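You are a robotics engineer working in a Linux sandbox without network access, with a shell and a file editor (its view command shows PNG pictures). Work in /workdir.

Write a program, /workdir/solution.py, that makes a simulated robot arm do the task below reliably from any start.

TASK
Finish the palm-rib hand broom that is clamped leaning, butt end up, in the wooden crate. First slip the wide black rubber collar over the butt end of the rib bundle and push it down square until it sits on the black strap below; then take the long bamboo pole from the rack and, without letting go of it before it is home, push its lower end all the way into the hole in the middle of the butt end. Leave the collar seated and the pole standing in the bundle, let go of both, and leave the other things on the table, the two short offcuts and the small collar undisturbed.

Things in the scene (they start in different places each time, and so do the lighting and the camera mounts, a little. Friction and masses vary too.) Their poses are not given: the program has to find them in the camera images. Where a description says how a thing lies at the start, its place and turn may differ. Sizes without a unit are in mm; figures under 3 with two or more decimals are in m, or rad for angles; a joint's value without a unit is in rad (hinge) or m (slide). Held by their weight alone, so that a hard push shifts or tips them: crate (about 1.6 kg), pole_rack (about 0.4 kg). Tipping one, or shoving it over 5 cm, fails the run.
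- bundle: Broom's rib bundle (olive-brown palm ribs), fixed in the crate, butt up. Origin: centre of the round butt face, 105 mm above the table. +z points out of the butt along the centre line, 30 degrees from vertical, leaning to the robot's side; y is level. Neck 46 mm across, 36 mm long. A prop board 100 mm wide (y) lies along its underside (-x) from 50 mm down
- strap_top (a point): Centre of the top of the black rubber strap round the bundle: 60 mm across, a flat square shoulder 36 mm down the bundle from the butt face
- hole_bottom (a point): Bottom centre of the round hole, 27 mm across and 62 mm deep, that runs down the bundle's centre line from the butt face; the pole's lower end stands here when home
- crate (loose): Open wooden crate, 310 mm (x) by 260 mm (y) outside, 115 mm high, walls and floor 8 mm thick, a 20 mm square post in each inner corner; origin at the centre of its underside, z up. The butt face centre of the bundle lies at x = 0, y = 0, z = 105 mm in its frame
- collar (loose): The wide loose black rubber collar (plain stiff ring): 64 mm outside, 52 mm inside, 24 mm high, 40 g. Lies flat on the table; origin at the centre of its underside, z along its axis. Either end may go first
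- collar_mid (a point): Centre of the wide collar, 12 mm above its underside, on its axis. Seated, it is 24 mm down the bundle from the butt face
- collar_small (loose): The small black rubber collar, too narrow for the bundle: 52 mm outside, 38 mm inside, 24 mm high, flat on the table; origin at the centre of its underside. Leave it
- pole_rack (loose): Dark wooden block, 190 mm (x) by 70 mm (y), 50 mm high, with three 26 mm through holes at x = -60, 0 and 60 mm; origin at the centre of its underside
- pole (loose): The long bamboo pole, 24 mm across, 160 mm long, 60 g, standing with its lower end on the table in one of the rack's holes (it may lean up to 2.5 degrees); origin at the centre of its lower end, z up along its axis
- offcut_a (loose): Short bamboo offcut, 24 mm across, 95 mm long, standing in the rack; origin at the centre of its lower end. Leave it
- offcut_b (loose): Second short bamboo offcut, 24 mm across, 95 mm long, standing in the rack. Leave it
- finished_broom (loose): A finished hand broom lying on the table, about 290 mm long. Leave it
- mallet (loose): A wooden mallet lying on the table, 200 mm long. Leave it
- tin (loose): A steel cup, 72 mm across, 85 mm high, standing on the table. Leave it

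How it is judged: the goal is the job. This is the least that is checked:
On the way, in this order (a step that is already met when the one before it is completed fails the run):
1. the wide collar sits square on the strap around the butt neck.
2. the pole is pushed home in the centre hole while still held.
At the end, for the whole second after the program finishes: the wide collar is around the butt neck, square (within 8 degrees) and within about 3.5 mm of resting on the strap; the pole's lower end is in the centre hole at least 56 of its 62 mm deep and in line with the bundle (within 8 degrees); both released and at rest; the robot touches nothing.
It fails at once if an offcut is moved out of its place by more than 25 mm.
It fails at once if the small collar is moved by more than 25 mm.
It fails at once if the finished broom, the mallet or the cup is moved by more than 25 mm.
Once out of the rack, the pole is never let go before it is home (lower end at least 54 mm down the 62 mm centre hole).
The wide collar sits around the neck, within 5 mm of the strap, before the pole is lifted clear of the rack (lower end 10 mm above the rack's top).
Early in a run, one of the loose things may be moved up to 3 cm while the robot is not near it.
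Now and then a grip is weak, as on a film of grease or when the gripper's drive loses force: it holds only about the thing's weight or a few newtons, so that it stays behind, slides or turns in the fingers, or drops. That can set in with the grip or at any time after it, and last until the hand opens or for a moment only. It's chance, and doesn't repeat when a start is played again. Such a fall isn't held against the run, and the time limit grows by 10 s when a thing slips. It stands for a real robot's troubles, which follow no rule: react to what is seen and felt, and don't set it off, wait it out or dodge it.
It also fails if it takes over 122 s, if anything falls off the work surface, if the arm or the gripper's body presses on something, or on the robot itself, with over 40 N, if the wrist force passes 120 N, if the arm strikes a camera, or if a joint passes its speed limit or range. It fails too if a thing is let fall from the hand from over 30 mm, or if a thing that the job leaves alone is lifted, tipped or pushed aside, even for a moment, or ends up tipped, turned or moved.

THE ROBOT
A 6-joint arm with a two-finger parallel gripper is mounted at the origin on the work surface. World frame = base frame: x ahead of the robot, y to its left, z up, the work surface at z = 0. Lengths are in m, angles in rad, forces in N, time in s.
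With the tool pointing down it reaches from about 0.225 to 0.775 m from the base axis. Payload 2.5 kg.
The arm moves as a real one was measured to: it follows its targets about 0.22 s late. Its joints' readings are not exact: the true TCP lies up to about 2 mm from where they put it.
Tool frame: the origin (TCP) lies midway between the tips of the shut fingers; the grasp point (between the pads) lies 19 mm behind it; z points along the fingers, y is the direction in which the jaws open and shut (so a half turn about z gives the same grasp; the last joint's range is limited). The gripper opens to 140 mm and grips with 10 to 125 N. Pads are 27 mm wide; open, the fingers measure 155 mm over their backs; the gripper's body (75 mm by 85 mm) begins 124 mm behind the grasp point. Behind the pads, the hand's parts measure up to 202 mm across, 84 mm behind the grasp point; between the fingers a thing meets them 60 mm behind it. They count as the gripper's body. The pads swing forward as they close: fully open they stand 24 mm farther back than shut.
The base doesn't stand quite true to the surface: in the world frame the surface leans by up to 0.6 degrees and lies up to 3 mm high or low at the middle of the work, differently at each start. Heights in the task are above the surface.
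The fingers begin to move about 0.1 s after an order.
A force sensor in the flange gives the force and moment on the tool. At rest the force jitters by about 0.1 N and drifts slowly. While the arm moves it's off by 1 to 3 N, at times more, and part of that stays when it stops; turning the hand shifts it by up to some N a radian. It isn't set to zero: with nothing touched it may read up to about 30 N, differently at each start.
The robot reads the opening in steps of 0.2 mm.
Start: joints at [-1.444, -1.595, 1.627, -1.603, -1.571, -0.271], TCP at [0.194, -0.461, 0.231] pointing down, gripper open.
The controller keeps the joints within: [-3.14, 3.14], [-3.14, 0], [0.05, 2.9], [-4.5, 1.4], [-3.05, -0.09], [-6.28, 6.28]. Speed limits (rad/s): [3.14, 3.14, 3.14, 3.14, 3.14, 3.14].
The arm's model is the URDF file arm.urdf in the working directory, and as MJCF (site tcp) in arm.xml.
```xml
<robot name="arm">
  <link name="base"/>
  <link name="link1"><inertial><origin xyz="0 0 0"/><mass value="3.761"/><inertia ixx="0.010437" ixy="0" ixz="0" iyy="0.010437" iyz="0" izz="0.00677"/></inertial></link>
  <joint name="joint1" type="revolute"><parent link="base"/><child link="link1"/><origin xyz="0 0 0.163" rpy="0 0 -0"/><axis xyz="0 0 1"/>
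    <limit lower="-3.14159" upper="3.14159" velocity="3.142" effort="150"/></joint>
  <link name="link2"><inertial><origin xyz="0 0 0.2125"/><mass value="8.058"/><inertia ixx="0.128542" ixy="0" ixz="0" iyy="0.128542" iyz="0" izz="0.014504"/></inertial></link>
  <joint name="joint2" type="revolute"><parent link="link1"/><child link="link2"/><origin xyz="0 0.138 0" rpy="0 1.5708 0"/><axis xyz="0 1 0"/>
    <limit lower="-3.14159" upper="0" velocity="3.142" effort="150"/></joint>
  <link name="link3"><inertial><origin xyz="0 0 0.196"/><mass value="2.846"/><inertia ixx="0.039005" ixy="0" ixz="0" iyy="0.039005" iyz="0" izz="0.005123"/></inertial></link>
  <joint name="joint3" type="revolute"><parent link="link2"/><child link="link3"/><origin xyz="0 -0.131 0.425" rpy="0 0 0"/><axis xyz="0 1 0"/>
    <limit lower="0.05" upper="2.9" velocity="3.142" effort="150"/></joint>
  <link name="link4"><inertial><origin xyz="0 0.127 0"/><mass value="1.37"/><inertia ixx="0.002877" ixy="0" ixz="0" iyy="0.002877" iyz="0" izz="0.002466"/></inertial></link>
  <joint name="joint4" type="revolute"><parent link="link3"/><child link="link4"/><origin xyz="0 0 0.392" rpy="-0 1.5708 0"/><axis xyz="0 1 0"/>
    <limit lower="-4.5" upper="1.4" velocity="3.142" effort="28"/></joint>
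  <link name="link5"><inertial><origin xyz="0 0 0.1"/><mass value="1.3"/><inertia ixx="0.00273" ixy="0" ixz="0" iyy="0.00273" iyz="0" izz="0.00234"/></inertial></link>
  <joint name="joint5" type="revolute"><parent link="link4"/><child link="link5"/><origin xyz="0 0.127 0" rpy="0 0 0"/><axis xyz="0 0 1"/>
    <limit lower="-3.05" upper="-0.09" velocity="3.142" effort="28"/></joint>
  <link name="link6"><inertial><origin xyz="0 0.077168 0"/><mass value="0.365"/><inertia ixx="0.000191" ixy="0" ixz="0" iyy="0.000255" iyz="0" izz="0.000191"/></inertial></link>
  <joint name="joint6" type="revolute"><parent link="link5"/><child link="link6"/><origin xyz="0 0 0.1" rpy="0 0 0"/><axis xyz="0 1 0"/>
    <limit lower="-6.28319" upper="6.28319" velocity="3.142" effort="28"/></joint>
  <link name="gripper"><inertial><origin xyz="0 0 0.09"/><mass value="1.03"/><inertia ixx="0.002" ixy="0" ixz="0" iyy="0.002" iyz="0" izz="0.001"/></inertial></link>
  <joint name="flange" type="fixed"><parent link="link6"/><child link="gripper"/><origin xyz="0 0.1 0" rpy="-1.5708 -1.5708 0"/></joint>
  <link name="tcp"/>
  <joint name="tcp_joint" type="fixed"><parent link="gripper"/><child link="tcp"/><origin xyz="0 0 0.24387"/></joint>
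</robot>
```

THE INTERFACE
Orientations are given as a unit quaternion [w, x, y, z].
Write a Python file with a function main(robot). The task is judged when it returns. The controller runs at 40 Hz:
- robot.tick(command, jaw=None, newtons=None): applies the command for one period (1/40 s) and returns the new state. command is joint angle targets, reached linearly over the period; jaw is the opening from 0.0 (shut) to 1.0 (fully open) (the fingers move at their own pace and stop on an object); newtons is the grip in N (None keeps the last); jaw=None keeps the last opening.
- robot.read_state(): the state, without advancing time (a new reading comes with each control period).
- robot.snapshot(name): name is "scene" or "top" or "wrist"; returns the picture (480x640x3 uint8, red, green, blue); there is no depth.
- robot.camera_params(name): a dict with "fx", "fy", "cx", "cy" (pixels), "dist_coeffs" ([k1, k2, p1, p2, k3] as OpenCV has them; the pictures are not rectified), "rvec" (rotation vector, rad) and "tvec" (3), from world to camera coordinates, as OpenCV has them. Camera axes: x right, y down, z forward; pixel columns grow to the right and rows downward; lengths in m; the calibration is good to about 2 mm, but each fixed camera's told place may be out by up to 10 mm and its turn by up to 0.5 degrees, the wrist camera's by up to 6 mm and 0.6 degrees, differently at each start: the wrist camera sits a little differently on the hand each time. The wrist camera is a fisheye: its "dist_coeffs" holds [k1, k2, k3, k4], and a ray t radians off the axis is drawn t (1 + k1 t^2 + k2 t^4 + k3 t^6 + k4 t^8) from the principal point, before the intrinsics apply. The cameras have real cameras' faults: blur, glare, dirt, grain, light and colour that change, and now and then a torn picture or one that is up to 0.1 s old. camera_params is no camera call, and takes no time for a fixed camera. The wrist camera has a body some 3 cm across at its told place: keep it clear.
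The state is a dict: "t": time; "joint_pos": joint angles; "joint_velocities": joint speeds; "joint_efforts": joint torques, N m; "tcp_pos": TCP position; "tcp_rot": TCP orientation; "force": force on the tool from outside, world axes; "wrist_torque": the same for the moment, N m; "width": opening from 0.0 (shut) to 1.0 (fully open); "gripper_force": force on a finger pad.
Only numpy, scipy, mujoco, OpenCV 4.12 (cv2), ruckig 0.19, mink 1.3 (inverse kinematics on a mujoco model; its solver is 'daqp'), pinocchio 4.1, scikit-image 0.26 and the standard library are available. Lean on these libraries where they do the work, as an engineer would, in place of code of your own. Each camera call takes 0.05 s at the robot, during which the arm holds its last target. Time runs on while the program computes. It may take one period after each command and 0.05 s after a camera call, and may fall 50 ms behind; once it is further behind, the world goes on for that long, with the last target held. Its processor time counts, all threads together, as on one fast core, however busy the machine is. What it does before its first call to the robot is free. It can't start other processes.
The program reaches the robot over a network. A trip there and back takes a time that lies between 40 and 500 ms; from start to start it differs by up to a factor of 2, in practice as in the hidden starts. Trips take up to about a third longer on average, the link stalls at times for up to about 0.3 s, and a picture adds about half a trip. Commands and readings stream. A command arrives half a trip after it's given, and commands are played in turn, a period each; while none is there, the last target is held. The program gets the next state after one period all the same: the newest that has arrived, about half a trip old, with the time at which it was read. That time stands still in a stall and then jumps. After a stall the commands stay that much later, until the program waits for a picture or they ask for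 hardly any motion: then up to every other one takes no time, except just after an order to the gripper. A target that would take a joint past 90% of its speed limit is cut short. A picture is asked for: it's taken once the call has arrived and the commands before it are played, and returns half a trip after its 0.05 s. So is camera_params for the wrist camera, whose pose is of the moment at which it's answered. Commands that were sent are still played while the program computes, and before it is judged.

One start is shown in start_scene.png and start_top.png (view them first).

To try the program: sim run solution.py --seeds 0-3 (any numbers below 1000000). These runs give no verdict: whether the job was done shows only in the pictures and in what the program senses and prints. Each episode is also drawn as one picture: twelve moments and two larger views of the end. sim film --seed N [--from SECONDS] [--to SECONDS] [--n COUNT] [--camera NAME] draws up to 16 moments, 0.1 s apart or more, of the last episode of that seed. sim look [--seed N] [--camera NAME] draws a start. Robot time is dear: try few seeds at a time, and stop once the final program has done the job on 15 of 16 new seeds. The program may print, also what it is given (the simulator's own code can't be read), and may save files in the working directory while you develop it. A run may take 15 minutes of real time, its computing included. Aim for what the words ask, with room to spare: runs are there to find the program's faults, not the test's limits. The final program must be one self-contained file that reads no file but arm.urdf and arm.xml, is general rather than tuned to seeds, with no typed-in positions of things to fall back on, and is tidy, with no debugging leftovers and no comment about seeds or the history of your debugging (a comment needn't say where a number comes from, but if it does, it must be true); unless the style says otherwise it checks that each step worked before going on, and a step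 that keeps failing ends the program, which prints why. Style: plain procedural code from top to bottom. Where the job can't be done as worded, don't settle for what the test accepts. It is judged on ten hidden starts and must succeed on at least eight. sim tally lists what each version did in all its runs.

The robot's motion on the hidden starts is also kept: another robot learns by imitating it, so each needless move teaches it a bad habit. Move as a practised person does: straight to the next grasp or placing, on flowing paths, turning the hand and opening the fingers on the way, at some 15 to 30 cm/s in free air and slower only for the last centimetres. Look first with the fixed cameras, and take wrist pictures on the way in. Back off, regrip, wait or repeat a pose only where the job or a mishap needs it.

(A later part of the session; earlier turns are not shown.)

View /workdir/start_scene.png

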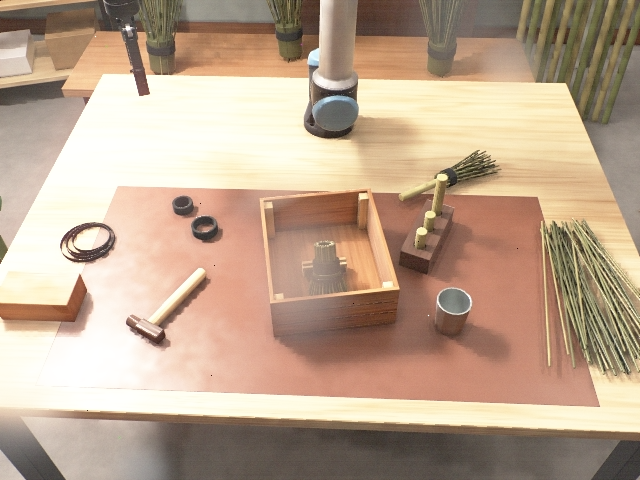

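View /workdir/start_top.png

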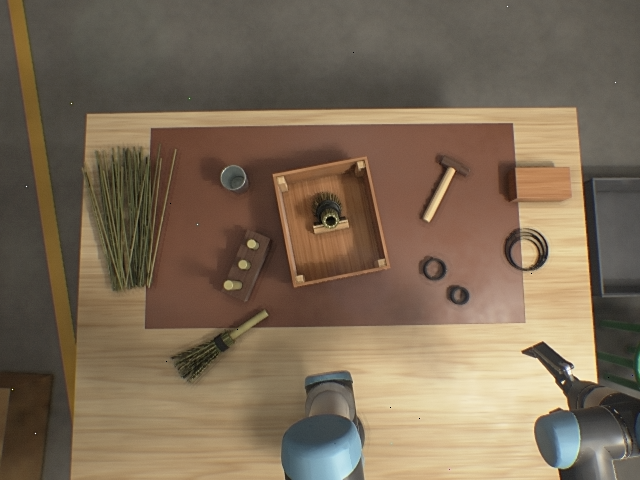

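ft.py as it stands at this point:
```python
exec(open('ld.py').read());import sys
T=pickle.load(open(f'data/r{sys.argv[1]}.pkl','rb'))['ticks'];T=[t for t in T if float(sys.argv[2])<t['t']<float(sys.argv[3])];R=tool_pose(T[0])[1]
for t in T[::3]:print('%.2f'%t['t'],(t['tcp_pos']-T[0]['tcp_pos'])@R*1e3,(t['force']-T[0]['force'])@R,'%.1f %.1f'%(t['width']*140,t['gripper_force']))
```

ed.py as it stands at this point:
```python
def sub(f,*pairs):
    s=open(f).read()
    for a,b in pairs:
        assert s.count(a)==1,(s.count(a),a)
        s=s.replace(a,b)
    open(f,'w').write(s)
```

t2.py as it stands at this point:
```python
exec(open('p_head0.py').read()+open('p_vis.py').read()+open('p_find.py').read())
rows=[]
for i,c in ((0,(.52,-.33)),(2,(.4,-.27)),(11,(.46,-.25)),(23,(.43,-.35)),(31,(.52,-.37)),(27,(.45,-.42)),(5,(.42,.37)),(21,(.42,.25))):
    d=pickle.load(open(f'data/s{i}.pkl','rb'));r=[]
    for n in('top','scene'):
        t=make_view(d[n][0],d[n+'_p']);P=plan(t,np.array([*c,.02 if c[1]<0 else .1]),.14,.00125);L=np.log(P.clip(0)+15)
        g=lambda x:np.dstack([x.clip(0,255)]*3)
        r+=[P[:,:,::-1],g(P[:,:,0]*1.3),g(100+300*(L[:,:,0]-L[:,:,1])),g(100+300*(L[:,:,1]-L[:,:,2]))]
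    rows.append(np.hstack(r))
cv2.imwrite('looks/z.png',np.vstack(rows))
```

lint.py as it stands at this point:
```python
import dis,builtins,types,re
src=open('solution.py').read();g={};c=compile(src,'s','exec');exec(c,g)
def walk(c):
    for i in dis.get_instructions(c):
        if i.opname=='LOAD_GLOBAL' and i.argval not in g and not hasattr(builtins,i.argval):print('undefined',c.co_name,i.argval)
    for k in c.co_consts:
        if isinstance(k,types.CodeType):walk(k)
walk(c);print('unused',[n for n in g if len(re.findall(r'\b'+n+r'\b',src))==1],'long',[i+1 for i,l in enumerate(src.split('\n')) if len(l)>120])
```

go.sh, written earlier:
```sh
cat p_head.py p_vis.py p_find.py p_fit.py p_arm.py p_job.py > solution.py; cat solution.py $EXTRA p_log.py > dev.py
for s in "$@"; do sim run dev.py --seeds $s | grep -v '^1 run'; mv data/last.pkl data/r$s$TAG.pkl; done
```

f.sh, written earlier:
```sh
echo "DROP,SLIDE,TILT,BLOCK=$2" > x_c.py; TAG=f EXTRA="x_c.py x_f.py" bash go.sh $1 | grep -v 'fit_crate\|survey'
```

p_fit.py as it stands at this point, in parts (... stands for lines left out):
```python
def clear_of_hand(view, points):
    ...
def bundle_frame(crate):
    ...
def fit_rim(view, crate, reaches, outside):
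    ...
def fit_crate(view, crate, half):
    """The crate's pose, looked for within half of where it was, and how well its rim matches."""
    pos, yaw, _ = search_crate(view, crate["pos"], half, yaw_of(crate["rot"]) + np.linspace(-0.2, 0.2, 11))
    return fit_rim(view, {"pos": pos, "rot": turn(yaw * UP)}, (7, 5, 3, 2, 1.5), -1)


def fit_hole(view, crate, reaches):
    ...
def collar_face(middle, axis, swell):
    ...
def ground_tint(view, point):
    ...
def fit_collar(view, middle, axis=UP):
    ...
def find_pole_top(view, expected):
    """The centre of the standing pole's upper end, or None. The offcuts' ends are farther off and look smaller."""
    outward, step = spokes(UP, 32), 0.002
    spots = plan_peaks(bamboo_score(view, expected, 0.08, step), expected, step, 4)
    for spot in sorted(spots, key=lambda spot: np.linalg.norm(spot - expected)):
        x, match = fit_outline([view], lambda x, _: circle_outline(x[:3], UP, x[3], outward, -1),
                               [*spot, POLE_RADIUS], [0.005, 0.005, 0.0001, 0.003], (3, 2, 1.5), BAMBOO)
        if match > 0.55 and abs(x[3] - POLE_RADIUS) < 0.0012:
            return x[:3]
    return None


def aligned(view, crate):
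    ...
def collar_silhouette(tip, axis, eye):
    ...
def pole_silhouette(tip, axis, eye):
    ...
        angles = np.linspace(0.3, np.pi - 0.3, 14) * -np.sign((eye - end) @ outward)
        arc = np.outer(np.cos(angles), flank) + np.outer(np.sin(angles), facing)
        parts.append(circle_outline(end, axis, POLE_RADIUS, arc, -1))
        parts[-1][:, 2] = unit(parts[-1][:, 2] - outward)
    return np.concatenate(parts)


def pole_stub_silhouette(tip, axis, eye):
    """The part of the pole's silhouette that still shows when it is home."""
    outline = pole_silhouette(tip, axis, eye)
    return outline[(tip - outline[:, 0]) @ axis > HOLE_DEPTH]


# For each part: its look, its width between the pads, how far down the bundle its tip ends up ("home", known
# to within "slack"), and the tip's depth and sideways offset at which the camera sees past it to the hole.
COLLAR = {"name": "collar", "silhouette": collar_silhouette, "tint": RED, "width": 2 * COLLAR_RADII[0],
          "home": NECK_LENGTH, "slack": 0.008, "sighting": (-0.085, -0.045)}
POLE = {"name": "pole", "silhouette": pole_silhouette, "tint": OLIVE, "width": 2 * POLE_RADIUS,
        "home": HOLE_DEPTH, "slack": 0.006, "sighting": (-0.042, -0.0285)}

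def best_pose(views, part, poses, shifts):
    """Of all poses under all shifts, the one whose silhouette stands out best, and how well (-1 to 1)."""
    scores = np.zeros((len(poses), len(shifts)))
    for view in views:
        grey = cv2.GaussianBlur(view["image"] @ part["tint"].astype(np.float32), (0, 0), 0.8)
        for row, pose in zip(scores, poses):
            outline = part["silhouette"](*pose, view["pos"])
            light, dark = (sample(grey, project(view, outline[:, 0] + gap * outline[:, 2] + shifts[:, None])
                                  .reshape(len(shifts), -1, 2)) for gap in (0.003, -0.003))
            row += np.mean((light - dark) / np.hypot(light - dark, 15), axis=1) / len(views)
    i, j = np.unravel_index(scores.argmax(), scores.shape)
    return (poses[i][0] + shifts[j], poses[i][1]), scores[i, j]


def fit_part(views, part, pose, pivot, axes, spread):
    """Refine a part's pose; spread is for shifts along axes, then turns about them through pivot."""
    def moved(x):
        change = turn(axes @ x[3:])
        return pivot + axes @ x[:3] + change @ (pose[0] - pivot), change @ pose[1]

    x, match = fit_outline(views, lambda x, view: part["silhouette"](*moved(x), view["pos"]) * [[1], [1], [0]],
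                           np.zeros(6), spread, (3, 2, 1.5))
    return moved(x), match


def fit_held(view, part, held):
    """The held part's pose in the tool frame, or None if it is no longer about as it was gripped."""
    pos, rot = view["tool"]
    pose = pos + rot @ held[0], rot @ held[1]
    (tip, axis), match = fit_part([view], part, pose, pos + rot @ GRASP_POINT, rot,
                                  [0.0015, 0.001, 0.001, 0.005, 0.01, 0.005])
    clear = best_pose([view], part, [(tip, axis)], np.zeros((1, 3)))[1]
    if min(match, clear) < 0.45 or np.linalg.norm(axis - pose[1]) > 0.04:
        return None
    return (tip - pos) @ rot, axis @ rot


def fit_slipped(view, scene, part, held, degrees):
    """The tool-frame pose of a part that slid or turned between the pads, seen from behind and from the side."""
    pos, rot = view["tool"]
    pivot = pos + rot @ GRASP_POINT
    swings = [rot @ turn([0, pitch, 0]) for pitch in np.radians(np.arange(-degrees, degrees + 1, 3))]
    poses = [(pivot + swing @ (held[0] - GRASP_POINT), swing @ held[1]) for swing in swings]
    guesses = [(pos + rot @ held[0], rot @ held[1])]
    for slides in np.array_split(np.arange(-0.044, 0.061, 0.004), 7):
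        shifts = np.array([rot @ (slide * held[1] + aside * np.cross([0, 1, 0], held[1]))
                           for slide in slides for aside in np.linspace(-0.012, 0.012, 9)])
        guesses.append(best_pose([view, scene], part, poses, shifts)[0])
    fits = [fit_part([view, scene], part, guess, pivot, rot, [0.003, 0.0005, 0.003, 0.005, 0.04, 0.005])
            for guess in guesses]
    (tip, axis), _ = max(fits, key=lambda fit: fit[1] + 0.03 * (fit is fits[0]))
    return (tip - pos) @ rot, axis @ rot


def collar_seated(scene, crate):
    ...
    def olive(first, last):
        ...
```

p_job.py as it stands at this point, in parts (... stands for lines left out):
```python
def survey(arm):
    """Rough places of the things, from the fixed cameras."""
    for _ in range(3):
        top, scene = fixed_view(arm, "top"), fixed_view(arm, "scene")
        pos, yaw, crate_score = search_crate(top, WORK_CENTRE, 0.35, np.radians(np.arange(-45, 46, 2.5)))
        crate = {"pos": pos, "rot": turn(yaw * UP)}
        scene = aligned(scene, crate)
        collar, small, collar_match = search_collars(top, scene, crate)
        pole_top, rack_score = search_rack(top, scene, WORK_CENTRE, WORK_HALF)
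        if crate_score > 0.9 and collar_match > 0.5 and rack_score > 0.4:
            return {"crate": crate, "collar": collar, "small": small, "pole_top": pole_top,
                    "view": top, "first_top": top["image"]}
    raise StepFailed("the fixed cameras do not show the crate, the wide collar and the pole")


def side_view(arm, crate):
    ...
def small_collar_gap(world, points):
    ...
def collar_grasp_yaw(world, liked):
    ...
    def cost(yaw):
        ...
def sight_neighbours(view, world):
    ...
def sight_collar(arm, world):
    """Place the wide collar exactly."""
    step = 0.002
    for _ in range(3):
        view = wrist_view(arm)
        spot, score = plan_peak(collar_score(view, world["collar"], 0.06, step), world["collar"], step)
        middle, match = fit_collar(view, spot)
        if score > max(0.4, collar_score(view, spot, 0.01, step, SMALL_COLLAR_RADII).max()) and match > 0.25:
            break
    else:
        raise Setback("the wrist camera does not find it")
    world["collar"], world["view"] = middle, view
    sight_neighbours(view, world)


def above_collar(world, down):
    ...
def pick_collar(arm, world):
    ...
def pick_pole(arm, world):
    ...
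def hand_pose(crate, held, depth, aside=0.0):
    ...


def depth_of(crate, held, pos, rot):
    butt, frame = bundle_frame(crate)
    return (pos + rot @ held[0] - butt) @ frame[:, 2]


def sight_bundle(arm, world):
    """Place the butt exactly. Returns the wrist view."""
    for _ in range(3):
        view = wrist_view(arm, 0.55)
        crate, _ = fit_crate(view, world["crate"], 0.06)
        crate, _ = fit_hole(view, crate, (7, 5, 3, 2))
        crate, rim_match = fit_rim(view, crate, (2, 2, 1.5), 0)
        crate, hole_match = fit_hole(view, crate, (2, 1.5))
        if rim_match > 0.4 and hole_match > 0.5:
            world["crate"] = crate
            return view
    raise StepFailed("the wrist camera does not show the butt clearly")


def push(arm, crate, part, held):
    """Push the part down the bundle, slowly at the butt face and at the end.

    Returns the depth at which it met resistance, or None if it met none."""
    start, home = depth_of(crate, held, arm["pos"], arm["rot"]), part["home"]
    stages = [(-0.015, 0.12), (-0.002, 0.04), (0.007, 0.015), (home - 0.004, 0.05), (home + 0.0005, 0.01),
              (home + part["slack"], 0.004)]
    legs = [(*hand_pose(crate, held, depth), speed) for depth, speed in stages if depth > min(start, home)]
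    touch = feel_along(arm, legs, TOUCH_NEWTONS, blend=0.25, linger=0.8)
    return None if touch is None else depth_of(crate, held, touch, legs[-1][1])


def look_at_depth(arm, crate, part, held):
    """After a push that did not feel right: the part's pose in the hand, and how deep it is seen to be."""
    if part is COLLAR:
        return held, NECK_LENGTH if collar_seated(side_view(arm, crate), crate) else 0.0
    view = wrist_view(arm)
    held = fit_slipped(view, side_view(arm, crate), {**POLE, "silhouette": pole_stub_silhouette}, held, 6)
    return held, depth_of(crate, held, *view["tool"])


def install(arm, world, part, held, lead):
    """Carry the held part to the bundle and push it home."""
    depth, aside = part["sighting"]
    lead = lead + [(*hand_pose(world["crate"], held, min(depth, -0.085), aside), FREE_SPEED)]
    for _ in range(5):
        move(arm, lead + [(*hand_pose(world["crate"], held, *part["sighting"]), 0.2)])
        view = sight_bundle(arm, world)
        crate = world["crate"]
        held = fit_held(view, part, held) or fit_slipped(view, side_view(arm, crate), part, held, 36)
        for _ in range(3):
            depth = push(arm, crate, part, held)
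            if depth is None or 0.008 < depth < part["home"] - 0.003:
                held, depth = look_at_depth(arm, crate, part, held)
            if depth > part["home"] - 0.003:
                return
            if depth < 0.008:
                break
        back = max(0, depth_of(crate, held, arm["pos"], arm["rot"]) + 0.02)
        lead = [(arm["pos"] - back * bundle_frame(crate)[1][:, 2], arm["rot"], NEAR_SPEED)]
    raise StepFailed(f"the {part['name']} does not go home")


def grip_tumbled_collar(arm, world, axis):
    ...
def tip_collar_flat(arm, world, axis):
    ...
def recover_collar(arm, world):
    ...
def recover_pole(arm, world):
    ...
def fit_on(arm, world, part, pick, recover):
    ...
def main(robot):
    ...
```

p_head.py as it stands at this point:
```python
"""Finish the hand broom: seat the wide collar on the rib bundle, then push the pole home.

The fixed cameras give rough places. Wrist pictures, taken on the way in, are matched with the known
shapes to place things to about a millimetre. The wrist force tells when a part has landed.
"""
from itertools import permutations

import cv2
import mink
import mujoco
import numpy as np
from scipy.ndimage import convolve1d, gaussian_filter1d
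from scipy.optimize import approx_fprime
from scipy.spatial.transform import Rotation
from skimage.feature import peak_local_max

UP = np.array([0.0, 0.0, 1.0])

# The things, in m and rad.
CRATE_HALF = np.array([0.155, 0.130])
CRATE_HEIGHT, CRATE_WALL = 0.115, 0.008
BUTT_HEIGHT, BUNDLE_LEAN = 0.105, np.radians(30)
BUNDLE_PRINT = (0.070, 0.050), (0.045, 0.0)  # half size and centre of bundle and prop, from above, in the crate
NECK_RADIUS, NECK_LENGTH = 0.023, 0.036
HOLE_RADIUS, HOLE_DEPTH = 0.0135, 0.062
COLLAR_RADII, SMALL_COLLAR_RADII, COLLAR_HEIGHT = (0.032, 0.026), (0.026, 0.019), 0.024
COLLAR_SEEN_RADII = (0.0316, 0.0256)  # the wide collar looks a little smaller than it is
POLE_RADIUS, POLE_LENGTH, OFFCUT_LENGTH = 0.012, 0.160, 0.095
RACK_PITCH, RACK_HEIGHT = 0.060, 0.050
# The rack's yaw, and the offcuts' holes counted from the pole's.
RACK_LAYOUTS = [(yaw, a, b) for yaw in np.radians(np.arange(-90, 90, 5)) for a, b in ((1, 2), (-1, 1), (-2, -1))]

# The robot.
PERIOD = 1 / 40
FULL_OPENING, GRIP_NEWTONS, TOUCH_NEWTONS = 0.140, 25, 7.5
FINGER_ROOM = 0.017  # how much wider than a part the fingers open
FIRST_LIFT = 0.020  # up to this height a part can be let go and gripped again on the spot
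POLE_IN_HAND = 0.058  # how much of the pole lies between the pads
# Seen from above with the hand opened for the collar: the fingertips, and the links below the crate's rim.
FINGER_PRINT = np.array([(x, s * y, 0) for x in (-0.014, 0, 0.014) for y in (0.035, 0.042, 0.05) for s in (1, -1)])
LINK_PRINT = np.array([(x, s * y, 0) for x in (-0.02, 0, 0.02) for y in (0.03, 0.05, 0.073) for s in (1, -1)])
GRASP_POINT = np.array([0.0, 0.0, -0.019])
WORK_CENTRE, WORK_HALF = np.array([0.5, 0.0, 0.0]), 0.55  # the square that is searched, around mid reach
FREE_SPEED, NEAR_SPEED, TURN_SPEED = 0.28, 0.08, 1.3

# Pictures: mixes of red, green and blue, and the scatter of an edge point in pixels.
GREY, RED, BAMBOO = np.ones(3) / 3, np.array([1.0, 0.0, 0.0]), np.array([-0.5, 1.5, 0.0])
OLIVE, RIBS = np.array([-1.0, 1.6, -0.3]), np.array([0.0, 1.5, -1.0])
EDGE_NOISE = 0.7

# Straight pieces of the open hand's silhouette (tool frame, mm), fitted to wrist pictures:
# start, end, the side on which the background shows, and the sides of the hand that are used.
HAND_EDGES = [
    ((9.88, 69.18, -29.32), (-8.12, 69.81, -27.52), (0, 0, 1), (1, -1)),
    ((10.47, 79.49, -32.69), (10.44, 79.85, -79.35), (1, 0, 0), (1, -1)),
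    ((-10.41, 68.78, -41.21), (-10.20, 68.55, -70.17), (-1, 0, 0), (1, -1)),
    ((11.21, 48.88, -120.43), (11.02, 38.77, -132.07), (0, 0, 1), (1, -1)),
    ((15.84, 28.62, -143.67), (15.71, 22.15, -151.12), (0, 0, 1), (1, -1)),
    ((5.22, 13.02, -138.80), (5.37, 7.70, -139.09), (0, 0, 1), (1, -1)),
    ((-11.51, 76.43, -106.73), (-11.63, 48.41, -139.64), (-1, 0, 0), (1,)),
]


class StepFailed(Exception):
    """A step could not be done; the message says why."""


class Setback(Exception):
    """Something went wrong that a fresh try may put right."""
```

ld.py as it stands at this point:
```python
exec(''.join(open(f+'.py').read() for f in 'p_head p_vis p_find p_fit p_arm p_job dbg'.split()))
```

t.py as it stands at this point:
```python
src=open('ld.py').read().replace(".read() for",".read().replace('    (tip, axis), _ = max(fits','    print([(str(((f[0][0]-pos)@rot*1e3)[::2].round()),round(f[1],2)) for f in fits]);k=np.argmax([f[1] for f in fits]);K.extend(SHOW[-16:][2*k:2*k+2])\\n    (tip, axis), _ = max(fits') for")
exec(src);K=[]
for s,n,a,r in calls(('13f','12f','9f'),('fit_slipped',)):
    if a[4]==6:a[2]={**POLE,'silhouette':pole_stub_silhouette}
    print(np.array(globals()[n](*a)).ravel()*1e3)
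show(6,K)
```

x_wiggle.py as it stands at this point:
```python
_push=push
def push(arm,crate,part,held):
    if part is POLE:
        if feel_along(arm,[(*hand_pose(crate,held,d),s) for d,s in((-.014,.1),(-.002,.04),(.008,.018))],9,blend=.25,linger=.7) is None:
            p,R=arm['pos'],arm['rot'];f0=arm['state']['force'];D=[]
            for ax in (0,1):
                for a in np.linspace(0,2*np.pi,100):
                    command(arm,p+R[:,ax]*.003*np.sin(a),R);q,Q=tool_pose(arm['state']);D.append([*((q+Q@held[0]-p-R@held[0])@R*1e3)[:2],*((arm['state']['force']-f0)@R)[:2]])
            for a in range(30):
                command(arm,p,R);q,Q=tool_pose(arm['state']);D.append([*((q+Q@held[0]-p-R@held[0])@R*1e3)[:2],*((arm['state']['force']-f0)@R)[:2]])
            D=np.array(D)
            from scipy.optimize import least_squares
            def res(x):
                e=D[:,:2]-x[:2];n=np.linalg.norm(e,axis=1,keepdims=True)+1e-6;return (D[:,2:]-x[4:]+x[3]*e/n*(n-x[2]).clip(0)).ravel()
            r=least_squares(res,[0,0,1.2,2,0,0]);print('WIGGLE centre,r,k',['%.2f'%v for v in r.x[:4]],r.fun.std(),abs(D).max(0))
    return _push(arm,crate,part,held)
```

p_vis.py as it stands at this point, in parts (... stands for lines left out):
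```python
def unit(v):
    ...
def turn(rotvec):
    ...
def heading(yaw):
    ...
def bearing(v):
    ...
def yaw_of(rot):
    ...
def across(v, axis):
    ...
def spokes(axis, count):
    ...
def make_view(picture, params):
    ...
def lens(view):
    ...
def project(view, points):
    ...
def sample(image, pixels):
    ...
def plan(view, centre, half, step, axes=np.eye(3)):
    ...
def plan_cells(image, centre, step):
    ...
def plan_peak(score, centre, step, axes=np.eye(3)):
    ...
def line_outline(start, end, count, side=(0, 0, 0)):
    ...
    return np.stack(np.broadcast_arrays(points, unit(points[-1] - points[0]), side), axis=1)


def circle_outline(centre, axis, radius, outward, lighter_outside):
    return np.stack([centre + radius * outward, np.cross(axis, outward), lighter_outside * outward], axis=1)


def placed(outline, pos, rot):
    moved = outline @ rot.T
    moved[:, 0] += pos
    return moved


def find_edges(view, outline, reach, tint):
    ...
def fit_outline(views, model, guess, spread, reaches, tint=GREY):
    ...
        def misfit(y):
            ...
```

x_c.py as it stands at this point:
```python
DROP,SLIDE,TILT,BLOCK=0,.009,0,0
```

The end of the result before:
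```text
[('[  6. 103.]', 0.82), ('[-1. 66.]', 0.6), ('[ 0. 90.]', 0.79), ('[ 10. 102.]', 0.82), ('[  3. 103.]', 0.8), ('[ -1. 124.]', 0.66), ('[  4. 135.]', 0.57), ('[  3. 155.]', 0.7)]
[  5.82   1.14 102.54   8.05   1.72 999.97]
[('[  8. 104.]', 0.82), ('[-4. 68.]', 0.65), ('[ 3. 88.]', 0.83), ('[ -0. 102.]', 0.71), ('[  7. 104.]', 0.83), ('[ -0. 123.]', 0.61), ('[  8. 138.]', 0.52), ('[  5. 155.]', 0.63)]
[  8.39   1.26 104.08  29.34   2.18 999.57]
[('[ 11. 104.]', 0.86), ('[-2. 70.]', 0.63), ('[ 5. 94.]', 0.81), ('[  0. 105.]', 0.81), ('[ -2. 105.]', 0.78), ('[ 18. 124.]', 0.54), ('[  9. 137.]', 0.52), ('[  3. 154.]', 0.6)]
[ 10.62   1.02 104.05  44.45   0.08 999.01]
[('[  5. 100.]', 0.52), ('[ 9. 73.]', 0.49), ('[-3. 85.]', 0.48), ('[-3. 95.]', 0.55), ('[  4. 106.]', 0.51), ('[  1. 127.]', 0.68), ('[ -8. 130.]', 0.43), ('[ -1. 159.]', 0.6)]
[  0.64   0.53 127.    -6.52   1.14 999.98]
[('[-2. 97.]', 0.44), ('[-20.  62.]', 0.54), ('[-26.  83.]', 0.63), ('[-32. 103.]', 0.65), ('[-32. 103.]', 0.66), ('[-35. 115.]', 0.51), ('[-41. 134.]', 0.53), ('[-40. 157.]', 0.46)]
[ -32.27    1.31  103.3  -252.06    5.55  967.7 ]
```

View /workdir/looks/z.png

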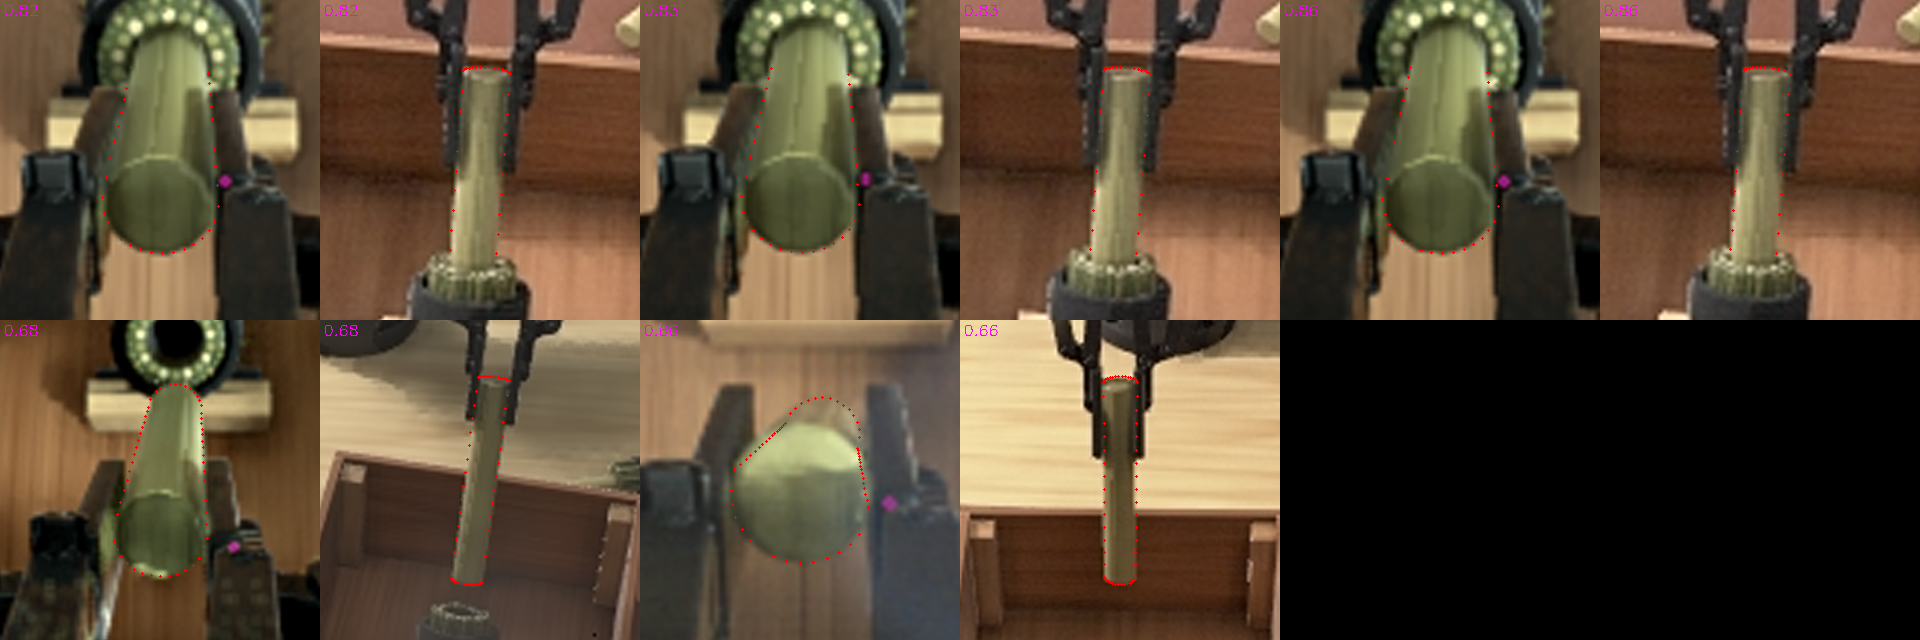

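```bash
cd /workdir; python ft.py 13f 24 32 | awk 'NR%2'; cat > t.py <<'E'
exec(open('ld.py').read())
L=pickle.load(open('data/r13f.pkl','rb'));print([t['tcp_pos']*1e3 for t in L['ticks'] if t['width']<.18][0])
for s,n,a,r in calls(('13f',),('fit_held','fit_crate')):
    if n=='fit_held' or 'tool' not in a[0]:globals()[n](*a);print(n,r[0]['pos']*1e3 if n=='fit_crate' else r)
show(4)
E
python t.py
```

View /workdir/looks/z.png

```text
24.02 [0. 0. 0.] [0. 0. 0.] 23.2 24.4
24.17 [ 0.11 -0.01  0.08] [-0.75 -0.44 -0.45] 23.2 24.4
24.32 [ 3.76 -0.08  3.42] [ 0.07 -0.23 -0.26] 23.2 24.4
24.47 [12.43 -0.17 11.8 ] [-0.46 -0.42 -0.23] 23.2 24.4
24.62 [22.69 -0.19 22.95] [0.29 0.06 0.79] 23.2 24.4
24.77 [26.99 -0.2  30.82] [-0.45 -0.28  0.05] 23.2 24.4
24.93 [28.48 -0.23 37.54] [ 0.22 -0.67  0.05] 23.2 24.4
25.07 [28.84 -0.24 41.42] [ 0.05 -0.32  0.16] 23.2 24.4
25.19 [28.94 -0.23 43.87] [ 0.45  0.24 -0.35] 23.2 24.4
25.38 [28.97 -0.25 46.86] [-0.51 -0.34 -0.04] 23.2 24.4
25.52 [29.07 -0.25 49.45] [-0.18  0.56 -0.53] 23.2 24.4
25.65 [29.07 -0.25 53.86] [0.33 0.82 0.07] 23.2 24.4
25.81 [29.07 -0.27 60.85] [ 0.33  0.79 -0.54] 23.2 24.4
25.96 [29.07 -0.26 68.13] [-0.12 -0.25 -0.73] 23.2 24.4
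26.12 [29.07 -0.25 75.99] [-0.95  0.18 -0.23] 23.2 24.4
26.26 [29.08 -0.26 83.06] [-0.19 -0.19  0.19] 23.2 24.4
26.43 [29.07 -0.29 91.38] [-0.59 -0.71 -0.62] 23.2 24.4
26.57 [29.15 -0.29 97.47] [ -0.91  -0.31 -18.01] 23.2 26.0
26.73 [31.41 -0.42 99.82] [  2.17   0.14 -24.49] 23.2 26.3
26.88 [ 32.67  -0.47 101.1 ] [  4.33   0.28 -32.9 ] 23.2 27.0
26.89 [ 32.79  -0.48 101.22] [  4.58   0.23 -33.62] 23.2 27.1
27.62 [30.12 -0.35 97.17] [ 5.4  -1.05  0.95] 23.2 24.4
28.40 [30.11 -0.36 97.05] [ 5.22 -1.47  0.55] 23.2 24.4
28.57 [30.11 -0.36 97.05] [ 5.48 -1.2   0.79] 23.2 24.4
28.73 [30.06 -0.35 97.11] [ 5.95 -0.72 -0.81] 23.2 24.5
28.87 [28.68 -0.47 98.16] [ 6.09 -1.05 -2.73] 23.2 24.7
29.02 [27.86 -0.63 99.49] [ 9.81 -1.06 -6.96] 23.2 25.0
29.17 [ 27.8   -0.66 100.74] [11.08 -1.06 -9.92] 23.2 25.3
29.32 [ 28.03  -0.64 101.87] [  8.53  -0.12 -19.54] 23.2 26.3
29.48 [ 27.9   -0.6  100.96] [ 5.28 -0.45  0.7 ] 23.2 24.7
30.69 [28.   -0.56 99.06] [0.79 0.   2.14] 23.2 24.5
30.84 [27.99 -0.56 99.08] [0.98 0.19 2.14] 23.2 24.5
31.00 [27.98 -0.56 99.08] [ 1.27 -0.09  1.88] 23.2 24.5
31.15 [27.54 -0.52 98.93] [4.48 0.02 1.57] 23.2 24.5
31.30 [26.74 -0.55 98.93] [ 6.12  0.54 -1.39] 23.2 24.7
31.45 [26.26 -0.6  99.82] [ 7.31  0.09 -3.19] 23.2 24.9
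31.58 [ 26.39  -0.61 100.78] [  5.97   0.17 -12.35] 23.2 25.5
31.75 [ 26.97  -0.7  101.28] [  3.26   0.48 -25.86] 23.2 26.8
31.89 [ 26.97  -0.64 100.9 ] [ 7.07 -0.26 -2.18] 23.2 24.9
[418.8  417.23 112.7 ]
fit_crate [626.57 131.    -2.52]
fit_held (array([-0.,  0.,  0.]), array([-0.02,  0.  ,  1.  ]))
fit_held (array([0. , 0. , 0.1]), array([0., 0., 1.]))
fit_crate [649.98 110.13  -3.38]
fit_crate [648.31 110.18  -3.4 ]
fit_crate [647.91 110.14  -3.49]
fit_held (array([0.01, 0.  , 0.1 ]), array([ 0.05, -0.  ,  1.  ]))
fit_crate [652.77 109.9   -3.52]
```

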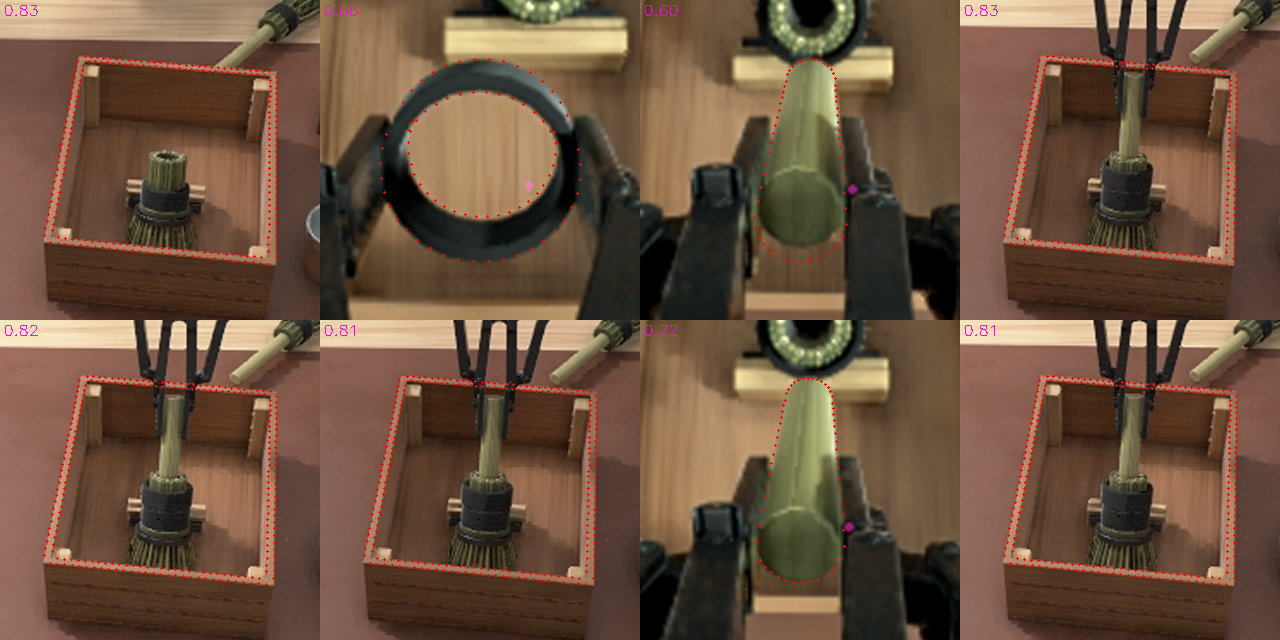

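```bash
cd /workdir; python - <<'E'
from ed import sub
s=open('p_fit.py').read()
a=s.index('def pole_stub_silhouette');b=s.index('# For each part')
s=s[:a]+'''def pole_stub_silhouette(tip, axis, eye, length=POLE_LENGTH - HOLE_DEPTH):
    """The silhouette of the pole's upper length; by default what still shows when it is home."""
    outline = pole_silhouette(tip, axis, eye)
    return outline[(tip - outline[:, 0]) @ axis > POLE_LENGTH - length]


def pole_end_silhouette(tip, axis, eye):
    return pole_stub_silhouette(tip, axis, eye, 0.001)


'''+s[b:]
a=s.index('    clear = best_pose');b=s.index('        return None\n    return (tip - pos)')
s=s[:a]+'''    # Seen from behind, a pole that has slid differs only at its upper end.
    telltales = [part] if part is COLLAR else [part, {**part, "silhouette": pole_end_silhouette}]
    clear = min(best_pose([view], telltale, [(tip, axis)], np.zeros((1, 3)))[1] for telltale in telltales)
    if match < 0.45 or clear < 0.35 or np.linalg.norm(axis - pose[1]) > 0.033:
'''+s[b:]
open('p_fit.py','w').write(s)
sub('p_job.py',('''    held = fit_slipped(view, side_view(arm, crate), {**POLE, "silhouette": pole_stub_silhouette}, held, 6)
    return held, depth_of(crate, held, *view["tool"])''','''    crate, _ = fit_crate(view, crate, 0.02)
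    held = fit_slipped(view, side_view(arm, crate), {**POLE, "silhouette": pole_stub_silhouette}, held, 6)
    return depth_of(crate, held, *view["tool"])'''),('return held, NECK_LENGTH if','return NECK_LENGTH if'),
("After a push that did not feel right: the part's pose in the hand, and how deep it is seen to be.","How deep the part is seen to be; a collar counts as either seated or not on at all."),
('''        for _ in range(3):
            depth = push(arm, crate, part, held)
            if depth is None or 0.008 < depth < part["home"] - 0.003:
                held, depth = look_at_depth(arm, crate, part, held)
            if depth > part["home"] - 0.003:
                return
            if depth < 0.008:
                break
''','''        if push_home(arm, crate, part, held):
            return
'''),
('def install(','''def push_home(arm, crate, part, held):
    """Push, and tell whether the part is home: by feel if it stops at the right depth, else by sight."""
    depth = push(arm, crate, part, held)
    if depth is not None and not ENTERED < depth < part["home"] - 0.003:
        return depth > ENTERED
    for _ in range(3):
        depth = look_at_depth(arm, crate, part, held)
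        if not ENTERED < depth < part["home"] - 0.004:
            return depth > ENTERED
        further = (part["home"] + 0.003 - depth) * bundle_frame(crate)[1][:, 2]
        feel_along(arm, [(arm["pos"] + further, arm["rot"], 0.008)], 2 * TOUCH_NEWTONS, linger=0.8)
    return False


def install('''),
('start, home = depth_of(crate, held, arm["pos"], arm["rot"]), part["home"]','home = part["home"]'),(' in stages if depth > min(start, home)]',' in stages]'),
('''        held = fit_held(view, part, held) or fit_slipped''','''        held = fit_held(view, part, held) or fit_slipped'''))
sub('p_head.py',('COLLAR_RADII, SMALL','ENTERED = 0.008  # a part that gets this deep has not been stopped by the butt face\nCOLLAR_RADII, SMALL'))
E
cat > t.py <<'E'
src=open('ld.py').read().replace(".read() for",".read().replace('    if match < 0.45 or clear','    print(np.array([match,*[best_pose([view],t,[(tip,axis)],np.zeros((1,3)))[1] for t in telltales]]),end=chr(32))\\n    if match < 0.45 or clear') for")
exec(src)
for s,n,a,r in calls('0 1 7 35 2 5 11 17 21 27 8f 12f 13f 9f'.split(),('fit_held',)):
    if a[1] is POLE:r=fit_held(*a);print(s,r and np.array(r).ravel()*1e3)
for s,n,a,r in calls(['13f'],('fit_slipped',)):
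    c0=[x[1]['crate'] for _,_,x,_ in calls(['13f'],['sight_bundle'])][1]
    c,m=fit_crate(a[0],c0,.02);h=fit_slipped(a[0],aligned(a[1],c),{**POLE,'silhouette':pole_stub_silhouette},(.102*UP,UP),6);print(c['pos']*1e3,m,h[0]*1e3,depth_of(c,h,*a[0]['tool']))
E
python t.py
```

```text
[0.77 0.75 0.84] 0 [ -1.76   0.11 102.77 -26.75  -0.98 999.64]
[0.78 0.57 0.96] 1 [ -1.79   0.05 102.74 -13.21  -0.21 999.91]
[0.85 0.63 0.4 ] 7 [   0.43    0.02  101.63    1.64    1.32 1000.  ]
[0.73 0.7  0.84] 35 [ -0.74   0.38 101.94  -5.76   0.79 999.98]
[0.73 0.59 0.6 ] 2 [ -3.81   0.76 102.65 -27.05   2.36 999.63]
[0.69 0.56 0.68] 5 [  0.     0.47 101.24   5.95   2.19 999.98]
[0.8  0.65 0.61] 11 [  0.55   0.99 101.74   5.1    4.7  999.98]
[0.86 0.71 0.6 ] 17 [  -0.78    0.13  101.46    2.36    1.66 1000.  ]
[0.87 0.69 0.68] 21 [ -1.46   0.87 102.5  -10.75   3.8  999.93]
[0.82 0.68 0.61] 27 [  1.03   0.31 101.89   4.18  -0.73 999.99]
[0.79 0.69 0.7 ] 8f [ -0.86   0.45 102.15  -7.5    0.62 999.97]
[ 0.52  0.39 -0.1 ] 12f None
[0.6  0.65 0.26] 13f None
[0.72 0.82 0.7 ] 13f [ 11.98   0.95 103.87  53.53  -0.76 998.57]
[ 0.29  0.21 -0.1 ] 9f None
[659.14 107.75   0.67] 0.6747943176328082 [  4.45   0.88 101.78] 0.04649826558133199
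[658.25 107.67   0.29] 0.6791693920170111 [  7.15   0.85 105.54] 0.0523618796426574
[657.69 107.7    0.4 ] 0.6702302862379523 [  6.31   0.78 105.13] 0.05278223931336983
```

```bash
cd /workdir; python - <<'E'
from ed import sub
sub('p_fit.py',('''    return fit_rim(view, {"pos": pos, "rot": turn(yaw * UP)}, (7, 5, 3, 2, 1.5), -1)''','''    crate, _ = fit_rim(view, {"pos": pos, "rot": turn(yaw * UP)}, (7, 5, 3, 2), -1)
    # Pale table behind the far wall can put that fit one wall's thickness out.
    guesses = [{**crate, "pos": crate["pos"] + k * CRATE_WALL * crate["rot"][:, 0]} for k in (0, -1, 1)]
    return max((fit_rim(view, guess, (2, 2, 1.5), 0) for guess in guesses), key=lambda fit: fit[1])'''),
('''    telltales = [part] if part is COLLAR else [part, {**part, "silhouette": pole_end_silhouette}]
    clear = min(best_pose([view], telltale, [(tip, axis)], np.zeros((1, 3)))[1] for telltale in telltales)
    if match < 0.45 or clear < 0.35 or''','''    if part is POLE:
        end = unsigned(pole_stub_silhouette(tip, axis, view["pos"], 0.001))
        edges, _, clear = find_edges(view, end, 4, GREY)
        match = min(match, np.mean(clear * (np.linalg.norm(edges - project(view, end[:, 0]), axis=1) < 1)) + 0.15)
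    if match < 0.5 or'''),
('''def pole_end_silhouette(tip, axis, eye):
    return pole_stub_silhouette(tip, axis, eye, 0.001)


''',''),('part["silhouette"](*moved(x), view["pos"]) * [[1], [1], [0]]','unsigned(part["silhouette"](*moved(x), view["pos"]))'),
("stands out best, and how well (-1 to 1).","stands out best."),("return (poses[i][0] + shifts[j], poses[i][1]), scores[i, j]","return poses[i][0] + shifts[j], poses[i][1]"),("poses, shifts)[0])","poses, shifts))"),("axis=1) / len(views)","axis=1)"))
sub('p_vis.py',('def placed(','''def unsigned(outline):
    return outline * [[1], [1], [0]]


def placed('''))
E
sed -i "1s/.*/src=open('ld.py').read().replace('.read() for','.read().replace(\"    if match < 0.5 or\",\"    print(round(match,2),round(np.mean(clear * (np.linalg.norm(edges - project(view, end[:, 0]), axis=1) < 1)),2) if part is POLE else 0,end=chr(32))\"+chr(10)+\"    if match < 0.5 or\") for')/; s/if a\[1\] is POLE:/if 1:/" t.py; python t.py
```

```text
0.62 0 0 [ -0.68   0.06   1.98 -16.05   0.2  999.87]
0.77 0.85 0 [ -1.76   0.11 102.77 -26.75  -0.98 999.64]
0.63 0 1 [  0.38   0.13   2.82 -15.15  -0.61 999.89]
0.78 0.86 1 [ -1.79   0.05 102.74 -13.21  -0.21 999.91]
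0.71 0 7 [ -0.33   0.07   2.39 -15.02  -0.08 999.89]
0.85 0.86 7 [   0.43    0.02  101.63    1.64    1.32 1000.  ]
0.63 0 35 [ -0.99   0.01   2.87 -15.39   0.4  999.88]
0.73 0.62 35 [ -0.74   0.38 101.94  -5.76   0.79 999.98]
0.74 0 2 [ -0.57   0.31   4.63 -14.75   0.07 999.89]
0.73 0.75 2 [ -3.81   0.76 102.65 -27.05   2.36 999.63]
0.71 0 5 [ -1.92   0.39   3.24 -16.31  -0.36 999.87]
0.69 0.72 5 [  0.     0.47 101.24   5.95   2.19 999.98]
0.71 0 11 [ -0.95   0.43   4.85 -12.44   0.86 999.92]
0.8 0.77 11 [  0.55   0.99 101.74   5.1    4.7  999.98]
0.76 0 17 [ -0.59   0.11   4.76 -14.78  -0.09 999.89]
0.86 0.81 17 [  -0.78    0.13  101.46    2.36    1.66 1000.  ]
0.71 0 21 [ -1.29   0.19   2.27 -13.72  -0.08 999.91]
0.87 0.87 21 [ -1.46   0.87 102.5  -10.75   3.8  999.93]
0.71 0 27 [ -0.85   0.31   4.86 -12.33   0.59 999.92]
0.82 0.92 27 [  1.03   0.31 101.89   4.18  -0.73 999.99]
0.7 0 8f [  0.99   0.01   4.24 -11.62  -0.56 999.93]
0.79 0.89 8f [ -0.86   0.45 102.15  -7.5    0.62 999.97]
0.68 0 12f [  0.14   0.03   2.75 -16.28  -0.71 999.87]
0.42 0.27 12f None
0.66 0 13f [ -1.49   0.4    3.91 -17.78   0.17 999.84]
0.27 0.12 13f None
0.72 0.65 13f [ 11.98   0.95 103.87  53.53  -0.76 998.57]
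0.68 0 9f [ -1.44   0.3    2.2  -15.48   0.17 999.88]
0.29 0.28 9f None
[651.06 108.33   0.6 ] 0.9083089734323988 [  5.02   1.01 101.43] 0.05017310704456599
[650.02 108.35   0.42] 0.9205232161368933 [ 3.97  0.81 92.16] 0.04319136913352401
[649.67 108.32   0.35] 0.9160516139069339 [ 0.58  0.7  91.77] 0.043296655646035014
```

```bash
cd /workdir; cat > t2.py <<'E'
exec(open('ld.py').read());K=[]
for s,n,a,r in calls(['13f'],('fit_slipped',)):
    c0=[x[1]['crate'] for _,_,x,_ in calls(['13f'],['sight_bundle'])][1]
    c,m=fit_crate(a[0],c0,.02);sc=aligned(a[1],c);pos,rot=a[0]['tool'];b,R=bundle_frame(c);print((sc['pos']-a[1]['pos'])*1e3,(b-pos)@rot*1e3)
    fit_outline([a[0],sc],lambda x,v:np.concatenate([pole_stub_silhouette(pos+rot[:,2]*(.109+x[0]),rot[:,2],v['pos']),circle_outline(b,R[:,2],.023,spokes(R[:,2],30),1)]),[0],[1e-6],(2,));K+=SHOW[-2:]
show(2,[cv2.resize(k,None,fx=1.6,fy=1.6) for k in K[:4]])
E
python t2.py
```

View /workdir/looks/z.png

```text
[ 7.28 -0.17  0.7 ] [ 5.71  0.41 51.26]
[ 6.27 -0.14  0.54] [ 6.97  0.7  48.97]
[ 5.94 -0.16  0.49] [ 8.84  0.73 48.3 ]
```

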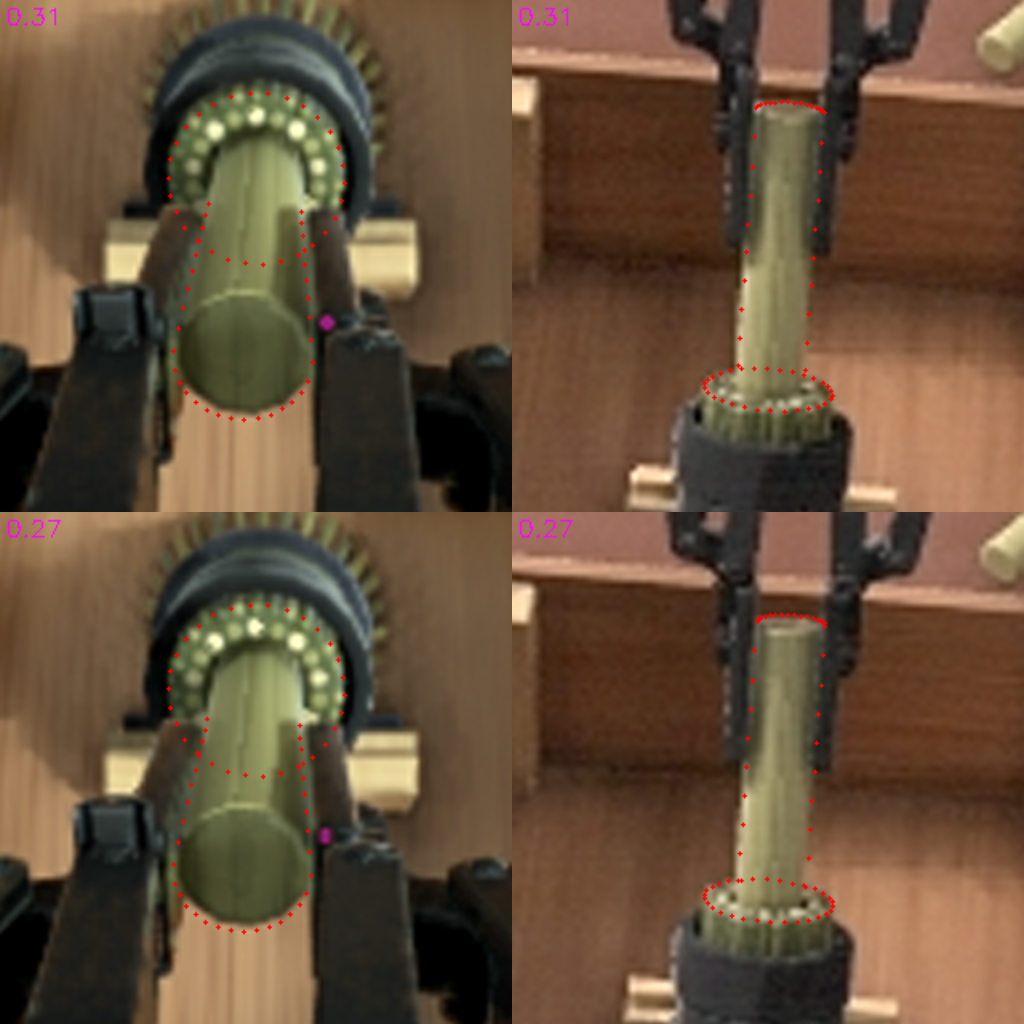

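```bash
cd /workdir; python - <<'E'
from ed import sub
s=open('p_fit.py').read()
a=s.index('def pole_stub_silhouette');b=s.index('# For each part')
s=s[:a]+s[b:]+'''

def pole_depth(scene, crate):
    """How deep the pole is, from where its green gives way to the brown behind it; 0 if that does not show."""
    butt, frame = bundle_frame(crate)
    heights = np.arange(0.02, POLE_LENGTH, 0.001)
    strip = np.array([[(0, y, -height) for y in np.linspace(-0.005, 0.005, 5)] for height in heights])
    colour = sample(scene["image"], project(scene, butt + strip @ frame.T).reshape(len(heights), -1, 2))
    red, green, _ = gaussian_filter1d(colour.mean(axis=1), 1.5, axis=0).T
    hue = (red - green) / (red + green + 20)
    hue -= np.median(hue[heights < 0.08])
    ends = heights[(hue > max(0.04, 0.4 * hue.max())) & (heights > 0.08)]
    sight = unit(scene["pos"] - butt) @ frame
    return POLE_LENGTH - ends[0] + POLE_RADIUS * abs(sight[2] / sight[0]) if len(ends) else 0.0
'''
open('p_fit.py','w').write(s)
sub('p_fit.py',('''        end = unsigned(pole_stub_silhouette(tip, axis, view["pos"], 0.001))
''','''        outline = unsigned(pole_silhouette(tip, axis, view["pos"]))
        end = outline[(tip - outline[:, 0]) @ axis > POLE_LENGTH - 0.001]
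'''),('held, degrees)','held)'),('-degrees, degrees + 1','-36, 37'))
s=open('p_job.py').read()
a=s.index('def look_at_depth');b=s.index('def push_home')
s=s[:a]+'''def look_at_depth(arm, crate, part):
    """How deep the part is seen to be; a collar counts as either seated or not on at all."""
    scene = side_view(arm, crate)
    return NECK_LENGTH * collar_seated(scene, crate) if part is COLLAR else pole_depth(scene, crate)


'''+s[b:]
open('p_job.py','w').write(s)
sub('p_job.py',('look_at_depth(arm, crate, part, held)','look_at_depth(arm, crate, part)'),('held, 36)','held)'))
E
cat > t2.py <<'E'
exec(open('ld.py').read());K=[]
for s,n,a,r in calls(['13f','10f'],('fit_slipped',)):
    c=[x[1]['crate'] for _,_,x,_ in calls([s],['sight_bundle'])][1]
    print(pole_depth(aligned(a[1],c),c))
E
python t2.py
cat > x_end.py <<'E'
_fo=fit_on;_ph=push_home
def fit_on(arm,world,*a):
    _fo(arm,world,*a);globals()['_W']=arm,world
_m0=main
def main(robot):
    _m0(robot);arm,w=_W;c=w['crate'];sc=side_view(arm,c);print('END',collar_seated(sc,c),pole_depth(sc,c))
    u=project(sc,bundle_frame(c)[0])[0].astype(int);cv2.imwrite('data/end.png',sc['image'][u[1]-60:u[1]+40,u[0]-35:u[0]+35,::-1].astype(np.uint8))
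E
sed -i 's|mv data/last.pkl data/r$s$TAG.pkl;|mv data/last.pkl data/r$s$TAG.pkl; mv data/end.png data/e$s$TAG.png 2>/dev/null;|' go.sh; sed -i 's/x_f.py/x_f.py x_end.py/' f.sh
bash go.sh; python lint.py; F='grep -v search_tumbled\|yaw\|fit_collar'; bash f.sh 13 "0,.009,0,0" | $F; bash f.sh 36 "0,.005,0,1" | $F
```

```text
0.057093702836651876
0.060080875953080475
0.06107850827973719
unused ['main'] long [634]
seed 13: ran (31.23 s, 1.13 s of it while the program computed)
  peaks (forces smoothed over 0.04 s; joint_speed as a share of its limit): {'wrist_N': 15.41, 'joint_speed': 0.23}
  printed:
    10.4 sight_bundle [642.6 109.    0.9][-0.3  0.  -4.9]
    10.4 fit_held ([-1.5  0.4  3.8] [-17.9   0.2 999.8])
    14.4 push 0.0387
    17.9 find_pole_top [418.7 417.2 160.9]
    23.6 sight_bundle [644.2 108.6   0.4][-0.2  0.  -5. ]
    23.6 fit_held None
    23.6 fit_slipped ([ -0.7   0.7 109.9] [-11.    0.5 999.9])
    28.1 push 0.0617
    The collar is seated and the pole is home.
    29.2 collar_seated True
    END True 0.06003728498639412
seed 13 drawn, picture: /workdir/pics/film_70_13.png
seed 36: ran (37.1 s, 0.71 s of it while the program computed)
  peaks (forces smoothed over 0.04 s; joint_speed as a share of its limit): {'wrist_N': 41.59, 'joint_speed': 0.46}
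  printed:
    10.5 sight_bundle [ 507.3 -105.7    1.6][-0.2  0.1 -1.6]
    10.5 fit_held ([-1.3  0.1  3.4] [-13.4   0.7 999.9])
    12.6 push 0.0021
    14.7 sight_bundle [ 513.  -107.7    2. ][-0.2  0.1 -1.2]
    14.7 fit_held ([-1.2  0.3  2.4] [-16.4   3.1 999.9])
    18.4 push 0.0380
    21.7 find_pole_top [518.6 227.5 162. ]
    27.5 sight_bundle [ 514.1 -107.9    1.9][-0.2  0.  -1.3]
    27.5 fit_held ([ -0.1   0.5 102.8] [-17.3  -1.4 999.9])
    28.8 push -0.0052
    30.6 sight_bundle [ 515.  -108.1    1.9][-0.2  0.  -1.4]
    30.6 fit_held ([ -0.3   0.4 103. ] [-19.2  -2.3 999.8])
    33.6 push 0.0571
    33.6 look_at_depth 0.0631
    The collar is seated and the pole is home.
    35.2 collar_seated True
    END True 0.0611491241934272
seed 36 drawn, picture: /workdir/pics/film_71_36.png
```

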